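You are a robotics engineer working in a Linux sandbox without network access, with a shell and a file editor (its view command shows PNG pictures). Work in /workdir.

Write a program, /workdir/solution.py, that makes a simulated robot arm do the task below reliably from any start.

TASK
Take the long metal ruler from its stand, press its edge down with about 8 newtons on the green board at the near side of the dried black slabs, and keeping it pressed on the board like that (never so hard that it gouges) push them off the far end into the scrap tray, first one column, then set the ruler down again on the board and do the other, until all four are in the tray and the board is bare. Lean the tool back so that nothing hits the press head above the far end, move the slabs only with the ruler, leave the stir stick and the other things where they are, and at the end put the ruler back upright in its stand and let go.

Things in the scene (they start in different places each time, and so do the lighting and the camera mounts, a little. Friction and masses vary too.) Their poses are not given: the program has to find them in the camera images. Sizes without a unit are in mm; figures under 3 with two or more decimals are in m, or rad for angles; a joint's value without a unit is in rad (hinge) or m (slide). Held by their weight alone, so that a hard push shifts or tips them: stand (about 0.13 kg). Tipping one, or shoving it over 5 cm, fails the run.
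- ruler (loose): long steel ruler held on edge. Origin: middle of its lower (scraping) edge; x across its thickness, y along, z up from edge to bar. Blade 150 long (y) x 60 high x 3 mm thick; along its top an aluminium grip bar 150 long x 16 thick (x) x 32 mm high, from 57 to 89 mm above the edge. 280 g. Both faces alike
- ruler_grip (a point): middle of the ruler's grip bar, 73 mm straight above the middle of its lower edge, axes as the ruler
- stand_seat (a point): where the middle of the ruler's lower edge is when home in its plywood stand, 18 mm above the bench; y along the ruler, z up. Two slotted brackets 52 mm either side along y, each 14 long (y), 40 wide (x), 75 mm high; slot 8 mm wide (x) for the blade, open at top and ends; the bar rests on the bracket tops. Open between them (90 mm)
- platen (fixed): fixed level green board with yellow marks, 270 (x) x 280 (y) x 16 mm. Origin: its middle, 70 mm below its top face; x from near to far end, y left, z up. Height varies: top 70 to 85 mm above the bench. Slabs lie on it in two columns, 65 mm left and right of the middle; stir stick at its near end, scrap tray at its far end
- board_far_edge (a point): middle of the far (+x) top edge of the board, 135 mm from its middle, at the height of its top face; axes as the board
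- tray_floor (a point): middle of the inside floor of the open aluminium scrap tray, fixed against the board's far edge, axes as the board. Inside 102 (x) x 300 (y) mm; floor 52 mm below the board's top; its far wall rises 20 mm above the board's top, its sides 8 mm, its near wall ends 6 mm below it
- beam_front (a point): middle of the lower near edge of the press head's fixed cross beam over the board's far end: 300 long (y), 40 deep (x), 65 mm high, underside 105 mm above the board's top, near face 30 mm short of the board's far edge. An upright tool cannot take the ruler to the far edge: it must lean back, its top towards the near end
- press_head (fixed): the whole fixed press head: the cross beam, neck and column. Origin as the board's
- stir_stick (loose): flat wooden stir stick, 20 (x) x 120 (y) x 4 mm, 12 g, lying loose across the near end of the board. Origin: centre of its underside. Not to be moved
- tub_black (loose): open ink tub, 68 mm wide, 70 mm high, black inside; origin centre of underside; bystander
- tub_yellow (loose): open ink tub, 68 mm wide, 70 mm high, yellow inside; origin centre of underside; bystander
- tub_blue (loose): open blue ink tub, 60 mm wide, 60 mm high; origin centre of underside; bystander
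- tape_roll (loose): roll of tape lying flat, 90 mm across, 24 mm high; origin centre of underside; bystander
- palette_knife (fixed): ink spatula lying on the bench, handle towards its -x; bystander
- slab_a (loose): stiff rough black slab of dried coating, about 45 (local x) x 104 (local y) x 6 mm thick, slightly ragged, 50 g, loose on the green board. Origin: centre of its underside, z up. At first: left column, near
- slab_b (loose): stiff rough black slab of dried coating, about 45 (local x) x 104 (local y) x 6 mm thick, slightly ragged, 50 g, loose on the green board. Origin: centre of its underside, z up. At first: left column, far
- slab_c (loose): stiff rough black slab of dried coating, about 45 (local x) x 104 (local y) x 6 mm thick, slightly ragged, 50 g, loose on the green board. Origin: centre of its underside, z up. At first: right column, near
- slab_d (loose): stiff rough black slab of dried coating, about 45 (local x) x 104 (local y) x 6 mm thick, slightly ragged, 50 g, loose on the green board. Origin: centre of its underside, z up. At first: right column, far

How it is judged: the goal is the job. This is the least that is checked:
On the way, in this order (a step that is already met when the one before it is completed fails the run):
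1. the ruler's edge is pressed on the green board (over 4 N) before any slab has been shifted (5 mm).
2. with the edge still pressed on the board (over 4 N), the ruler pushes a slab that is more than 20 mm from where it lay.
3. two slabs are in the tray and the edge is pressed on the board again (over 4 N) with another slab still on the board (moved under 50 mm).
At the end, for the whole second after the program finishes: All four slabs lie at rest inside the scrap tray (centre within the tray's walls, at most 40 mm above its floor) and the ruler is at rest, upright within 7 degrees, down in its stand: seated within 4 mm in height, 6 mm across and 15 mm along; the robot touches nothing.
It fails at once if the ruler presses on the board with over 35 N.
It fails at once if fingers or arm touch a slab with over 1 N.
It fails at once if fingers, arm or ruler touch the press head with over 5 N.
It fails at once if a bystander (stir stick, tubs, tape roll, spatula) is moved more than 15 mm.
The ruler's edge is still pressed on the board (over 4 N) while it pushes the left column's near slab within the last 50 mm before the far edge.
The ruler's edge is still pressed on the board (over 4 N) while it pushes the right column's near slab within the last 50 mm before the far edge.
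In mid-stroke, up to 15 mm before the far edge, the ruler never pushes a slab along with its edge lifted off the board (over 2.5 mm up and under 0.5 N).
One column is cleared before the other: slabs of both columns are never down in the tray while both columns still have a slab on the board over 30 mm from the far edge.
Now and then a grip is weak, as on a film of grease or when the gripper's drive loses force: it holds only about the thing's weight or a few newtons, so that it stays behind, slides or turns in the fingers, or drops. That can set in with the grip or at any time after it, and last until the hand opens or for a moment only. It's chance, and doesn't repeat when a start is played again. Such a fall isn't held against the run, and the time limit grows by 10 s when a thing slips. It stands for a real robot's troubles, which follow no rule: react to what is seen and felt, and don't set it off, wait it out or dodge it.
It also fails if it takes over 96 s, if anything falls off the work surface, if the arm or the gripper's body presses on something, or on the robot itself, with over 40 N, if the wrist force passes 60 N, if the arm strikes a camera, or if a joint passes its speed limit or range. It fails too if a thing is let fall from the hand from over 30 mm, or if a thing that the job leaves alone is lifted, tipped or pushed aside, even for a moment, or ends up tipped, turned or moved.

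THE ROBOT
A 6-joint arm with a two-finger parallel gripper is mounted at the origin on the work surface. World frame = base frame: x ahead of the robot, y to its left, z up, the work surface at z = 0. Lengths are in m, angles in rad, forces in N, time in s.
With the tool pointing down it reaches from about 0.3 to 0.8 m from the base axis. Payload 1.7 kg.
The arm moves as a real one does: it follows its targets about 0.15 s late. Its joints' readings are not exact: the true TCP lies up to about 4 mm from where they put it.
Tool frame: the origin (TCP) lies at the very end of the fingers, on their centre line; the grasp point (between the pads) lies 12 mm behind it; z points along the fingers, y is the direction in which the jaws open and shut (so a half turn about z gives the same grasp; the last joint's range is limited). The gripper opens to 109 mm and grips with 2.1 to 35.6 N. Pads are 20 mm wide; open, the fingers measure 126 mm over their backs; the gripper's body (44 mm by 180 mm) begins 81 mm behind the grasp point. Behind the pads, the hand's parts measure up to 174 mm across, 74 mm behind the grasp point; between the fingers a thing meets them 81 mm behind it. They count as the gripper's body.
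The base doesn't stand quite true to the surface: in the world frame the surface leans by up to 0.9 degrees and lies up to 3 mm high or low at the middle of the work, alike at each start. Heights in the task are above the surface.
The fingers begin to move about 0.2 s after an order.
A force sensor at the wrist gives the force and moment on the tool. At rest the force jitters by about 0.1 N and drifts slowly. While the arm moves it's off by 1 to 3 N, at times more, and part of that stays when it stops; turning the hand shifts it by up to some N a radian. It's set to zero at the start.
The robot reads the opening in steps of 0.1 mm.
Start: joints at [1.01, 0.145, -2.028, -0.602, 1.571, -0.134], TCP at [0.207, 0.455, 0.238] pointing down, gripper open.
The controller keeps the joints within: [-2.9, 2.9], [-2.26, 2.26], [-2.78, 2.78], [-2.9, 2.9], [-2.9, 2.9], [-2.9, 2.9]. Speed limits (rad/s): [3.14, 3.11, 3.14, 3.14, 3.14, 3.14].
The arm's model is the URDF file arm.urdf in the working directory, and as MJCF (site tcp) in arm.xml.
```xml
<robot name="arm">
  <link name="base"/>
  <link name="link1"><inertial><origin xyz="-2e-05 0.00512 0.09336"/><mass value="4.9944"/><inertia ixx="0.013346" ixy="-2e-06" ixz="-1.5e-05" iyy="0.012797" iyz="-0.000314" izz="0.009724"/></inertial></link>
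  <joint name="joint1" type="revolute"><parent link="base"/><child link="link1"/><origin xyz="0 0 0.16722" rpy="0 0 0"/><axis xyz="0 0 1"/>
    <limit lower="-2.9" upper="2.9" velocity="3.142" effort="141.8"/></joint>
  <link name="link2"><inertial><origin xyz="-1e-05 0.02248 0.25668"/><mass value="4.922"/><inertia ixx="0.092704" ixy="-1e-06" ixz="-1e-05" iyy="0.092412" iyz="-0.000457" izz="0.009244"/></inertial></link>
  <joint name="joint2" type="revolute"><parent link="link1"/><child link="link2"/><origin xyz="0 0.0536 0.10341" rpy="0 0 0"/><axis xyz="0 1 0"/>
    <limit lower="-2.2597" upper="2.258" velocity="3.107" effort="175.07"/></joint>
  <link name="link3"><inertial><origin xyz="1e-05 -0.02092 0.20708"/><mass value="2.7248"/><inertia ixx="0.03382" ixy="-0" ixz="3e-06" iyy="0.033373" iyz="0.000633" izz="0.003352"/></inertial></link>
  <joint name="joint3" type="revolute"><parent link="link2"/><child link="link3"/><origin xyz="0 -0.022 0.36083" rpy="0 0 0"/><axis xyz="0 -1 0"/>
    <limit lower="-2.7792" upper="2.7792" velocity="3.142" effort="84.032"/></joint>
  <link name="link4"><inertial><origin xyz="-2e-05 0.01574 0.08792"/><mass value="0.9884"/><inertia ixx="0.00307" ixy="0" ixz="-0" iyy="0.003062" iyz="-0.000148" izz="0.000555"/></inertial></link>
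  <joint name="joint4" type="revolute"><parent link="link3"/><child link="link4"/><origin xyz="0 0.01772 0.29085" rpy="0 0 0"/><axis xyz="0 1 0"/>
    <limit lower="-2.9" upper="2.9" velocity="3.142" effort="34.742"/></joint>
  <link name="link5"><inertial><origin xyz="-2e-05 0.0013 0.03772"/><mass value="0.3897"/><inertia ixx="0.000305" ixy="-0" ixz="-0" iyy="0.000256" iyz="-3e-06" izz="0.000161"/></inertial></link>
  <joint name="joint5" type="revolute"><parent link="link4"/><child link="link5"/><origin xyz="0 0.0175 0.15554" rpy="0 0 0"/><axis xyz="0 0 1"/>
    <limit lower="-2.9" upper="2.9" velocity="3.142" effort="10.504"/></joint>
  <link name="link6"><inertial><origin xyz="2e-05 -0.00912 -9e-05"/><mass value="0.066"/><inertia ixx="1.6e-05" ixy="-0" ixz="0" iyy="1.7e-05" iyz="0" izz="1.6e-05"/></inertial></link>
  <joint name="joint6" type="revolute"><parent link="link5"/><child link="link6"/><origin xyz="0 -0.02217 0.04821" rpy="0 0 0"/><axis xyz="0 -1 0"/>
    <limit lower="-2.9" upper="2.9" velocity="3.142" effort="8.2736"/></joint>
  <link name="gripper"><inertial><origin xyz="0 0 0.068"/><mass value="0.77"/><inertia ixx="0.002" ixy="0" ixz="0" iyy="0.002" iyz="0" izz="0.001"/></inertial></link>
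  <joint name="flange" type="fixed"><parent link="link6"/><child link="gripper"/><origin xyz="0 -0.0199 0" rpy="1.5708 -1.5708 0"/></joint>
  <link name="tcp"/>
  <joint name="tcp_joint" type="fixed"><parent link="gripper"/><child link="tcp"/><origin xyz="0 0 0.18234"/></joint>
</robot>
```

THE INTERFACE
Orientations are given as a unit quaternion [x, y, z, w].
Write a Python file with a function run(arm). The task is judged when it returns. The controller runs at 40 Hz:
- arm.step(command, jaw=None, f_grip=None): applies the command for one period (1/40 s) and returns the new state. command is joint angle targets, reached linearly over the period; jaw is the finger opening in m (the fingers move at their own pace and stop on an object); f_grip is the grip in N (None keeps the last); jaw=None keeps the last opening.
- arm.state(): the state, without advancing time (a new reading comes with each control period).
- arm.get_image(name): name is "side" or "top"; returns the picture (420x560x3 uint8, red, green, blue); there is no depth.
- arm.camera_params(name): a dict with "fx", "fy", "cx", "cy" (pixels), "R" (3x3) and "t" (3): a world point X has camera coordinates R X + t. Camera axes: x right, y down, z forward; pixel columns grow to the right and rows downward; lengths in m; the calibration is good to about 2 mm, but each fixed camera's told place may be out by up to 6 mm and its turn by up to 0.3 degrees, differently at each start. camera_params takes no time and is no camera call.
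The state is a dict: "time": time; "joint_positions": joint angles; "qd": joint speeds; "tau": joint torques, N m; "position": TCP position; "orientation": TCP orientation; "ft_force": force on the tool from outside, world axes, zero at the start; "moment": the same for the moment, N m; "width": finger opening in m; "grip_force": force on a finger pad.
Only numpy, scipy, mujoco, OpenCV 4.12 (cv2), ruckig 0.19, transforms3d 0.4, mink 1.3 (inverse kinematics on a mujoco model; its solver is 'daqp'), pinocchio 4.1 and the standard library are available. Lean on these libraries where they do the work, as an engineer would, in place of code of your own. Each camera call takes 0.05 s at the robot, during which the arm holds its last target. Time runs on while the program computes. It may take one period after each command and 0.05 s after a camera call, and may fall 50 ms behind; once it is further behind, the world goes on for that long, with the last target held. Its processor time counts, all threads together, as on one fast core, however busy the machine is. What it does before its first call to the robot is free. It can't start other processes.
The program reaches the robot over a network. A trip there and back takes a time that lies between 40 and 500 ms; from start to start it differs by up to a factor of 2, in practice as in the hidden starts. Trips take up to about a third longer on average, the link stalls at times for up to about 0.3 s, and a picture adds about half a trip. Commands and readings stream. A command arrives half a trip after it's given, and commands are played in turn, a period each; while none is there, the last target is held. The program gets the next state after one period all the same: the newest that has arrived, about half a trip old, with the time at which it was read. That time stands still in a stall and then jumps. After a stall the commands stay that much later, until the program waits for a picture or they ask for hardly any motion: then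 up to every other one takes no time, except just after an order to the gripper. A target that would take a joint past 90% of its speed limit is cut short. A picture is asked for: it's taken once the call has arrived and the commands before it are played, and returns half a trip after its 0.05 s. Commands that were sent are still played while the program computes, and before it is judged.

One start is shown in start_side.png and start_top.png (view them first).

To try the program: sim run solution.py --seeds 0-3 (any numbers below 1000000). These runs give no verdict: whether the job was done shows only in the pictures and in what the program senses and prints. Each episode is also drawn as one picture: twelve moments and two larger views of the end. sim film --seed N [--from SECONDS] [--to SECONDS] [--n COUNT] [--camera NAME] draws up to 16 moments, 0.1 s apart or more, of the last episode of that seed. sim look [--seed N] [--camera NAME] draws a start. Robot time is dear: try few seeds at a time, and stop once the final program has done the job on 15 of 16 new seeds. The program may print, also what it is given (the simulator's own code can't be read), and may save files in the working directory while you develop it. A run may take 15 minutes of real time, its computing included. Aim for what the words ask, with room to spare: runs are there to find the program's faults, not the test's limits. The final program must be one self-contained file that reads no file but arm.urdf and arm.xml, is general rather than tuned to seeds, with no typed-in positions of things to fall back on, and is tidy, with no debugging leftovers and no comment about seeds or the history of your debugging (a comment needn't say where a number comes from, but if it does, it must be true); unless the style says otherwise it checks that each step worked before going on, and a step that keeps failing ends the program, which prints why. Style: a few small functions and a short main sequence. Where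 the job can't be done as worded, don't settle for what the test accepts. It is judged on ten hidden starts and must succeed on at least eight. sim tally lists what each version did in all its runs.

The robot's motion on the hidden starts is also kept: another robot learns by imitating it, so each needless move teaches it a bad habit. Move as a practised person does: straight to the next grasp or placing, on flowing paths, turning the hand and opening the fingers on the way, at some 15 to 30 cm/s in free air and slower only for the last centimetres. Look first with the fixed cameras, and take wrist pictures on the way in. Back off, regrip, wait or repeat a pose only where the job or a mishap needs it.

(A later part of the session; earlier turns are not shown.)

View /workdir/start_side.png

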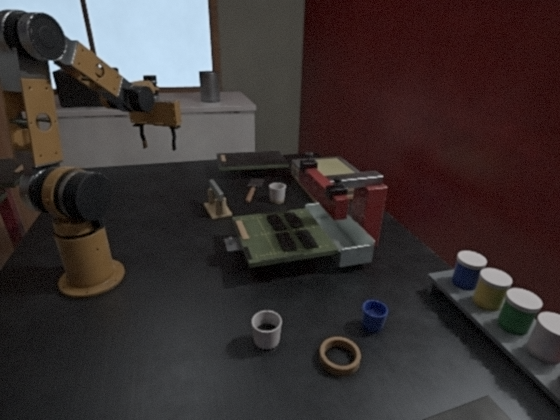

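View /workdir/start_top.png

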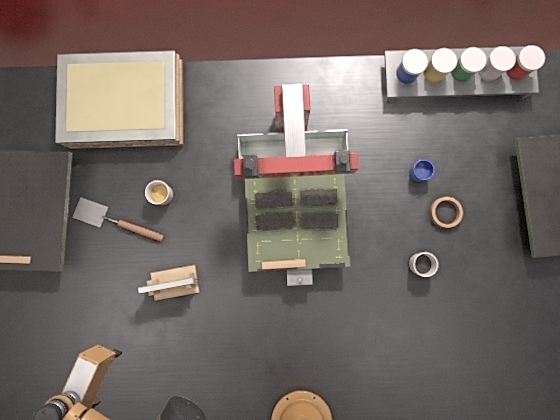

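```bash
cd /workdir/dev; cat > v2.py <<'E'
import pickle,cv2,numpy as np
D=[pickle.load(open(f'c{i}.pkl','rb')) for i in range(16)]
def proj(p,X):
    c=X@p['R'].T+p['t']; return np.stack([p['fx']*c[...,0]/c[...,2]+p['cx'],p['fy']*c[...,1]/c[...,2]+p['cy']],-1)
def crop(d,n,X,r,k):
    u=proj(d[n+'_p'],np.array(X)).astype(int)
    return cv2.resize(d[n][0][u[1]-r:u[1]+r,u[0]-r:u[0]+r],None,fx=k,fy=k,interpolation=cv2.INTER_CUBIC)
right=[2,3,4,5,11,14]
for n,r,k in(('top',48,5),('side',48,5)):
    t=[crop(d,n,[.35,-.36 if i in right else .36,.05],r,k) for i,d in enumerate(D)]
    cv2.imwrite(f'st_{n}.png',np.vstack([np.hstack(t[j*4:j*4+4]) for j in range(4)])[...,::-1])
t=[crop(D[i],n,[.56,0,.08],90,5) for i in (0,9) for n in('top','side')]
cv2.imwrite('bd.png',np.vstack([np.hstack(t[:2]),np.hstack(t[2:])])[...,::-1])
E
python v2.py
```

View /workdir/dev/st_top.png

View /workdir/dev/st_side.png

View /workdir/dev/bd.png

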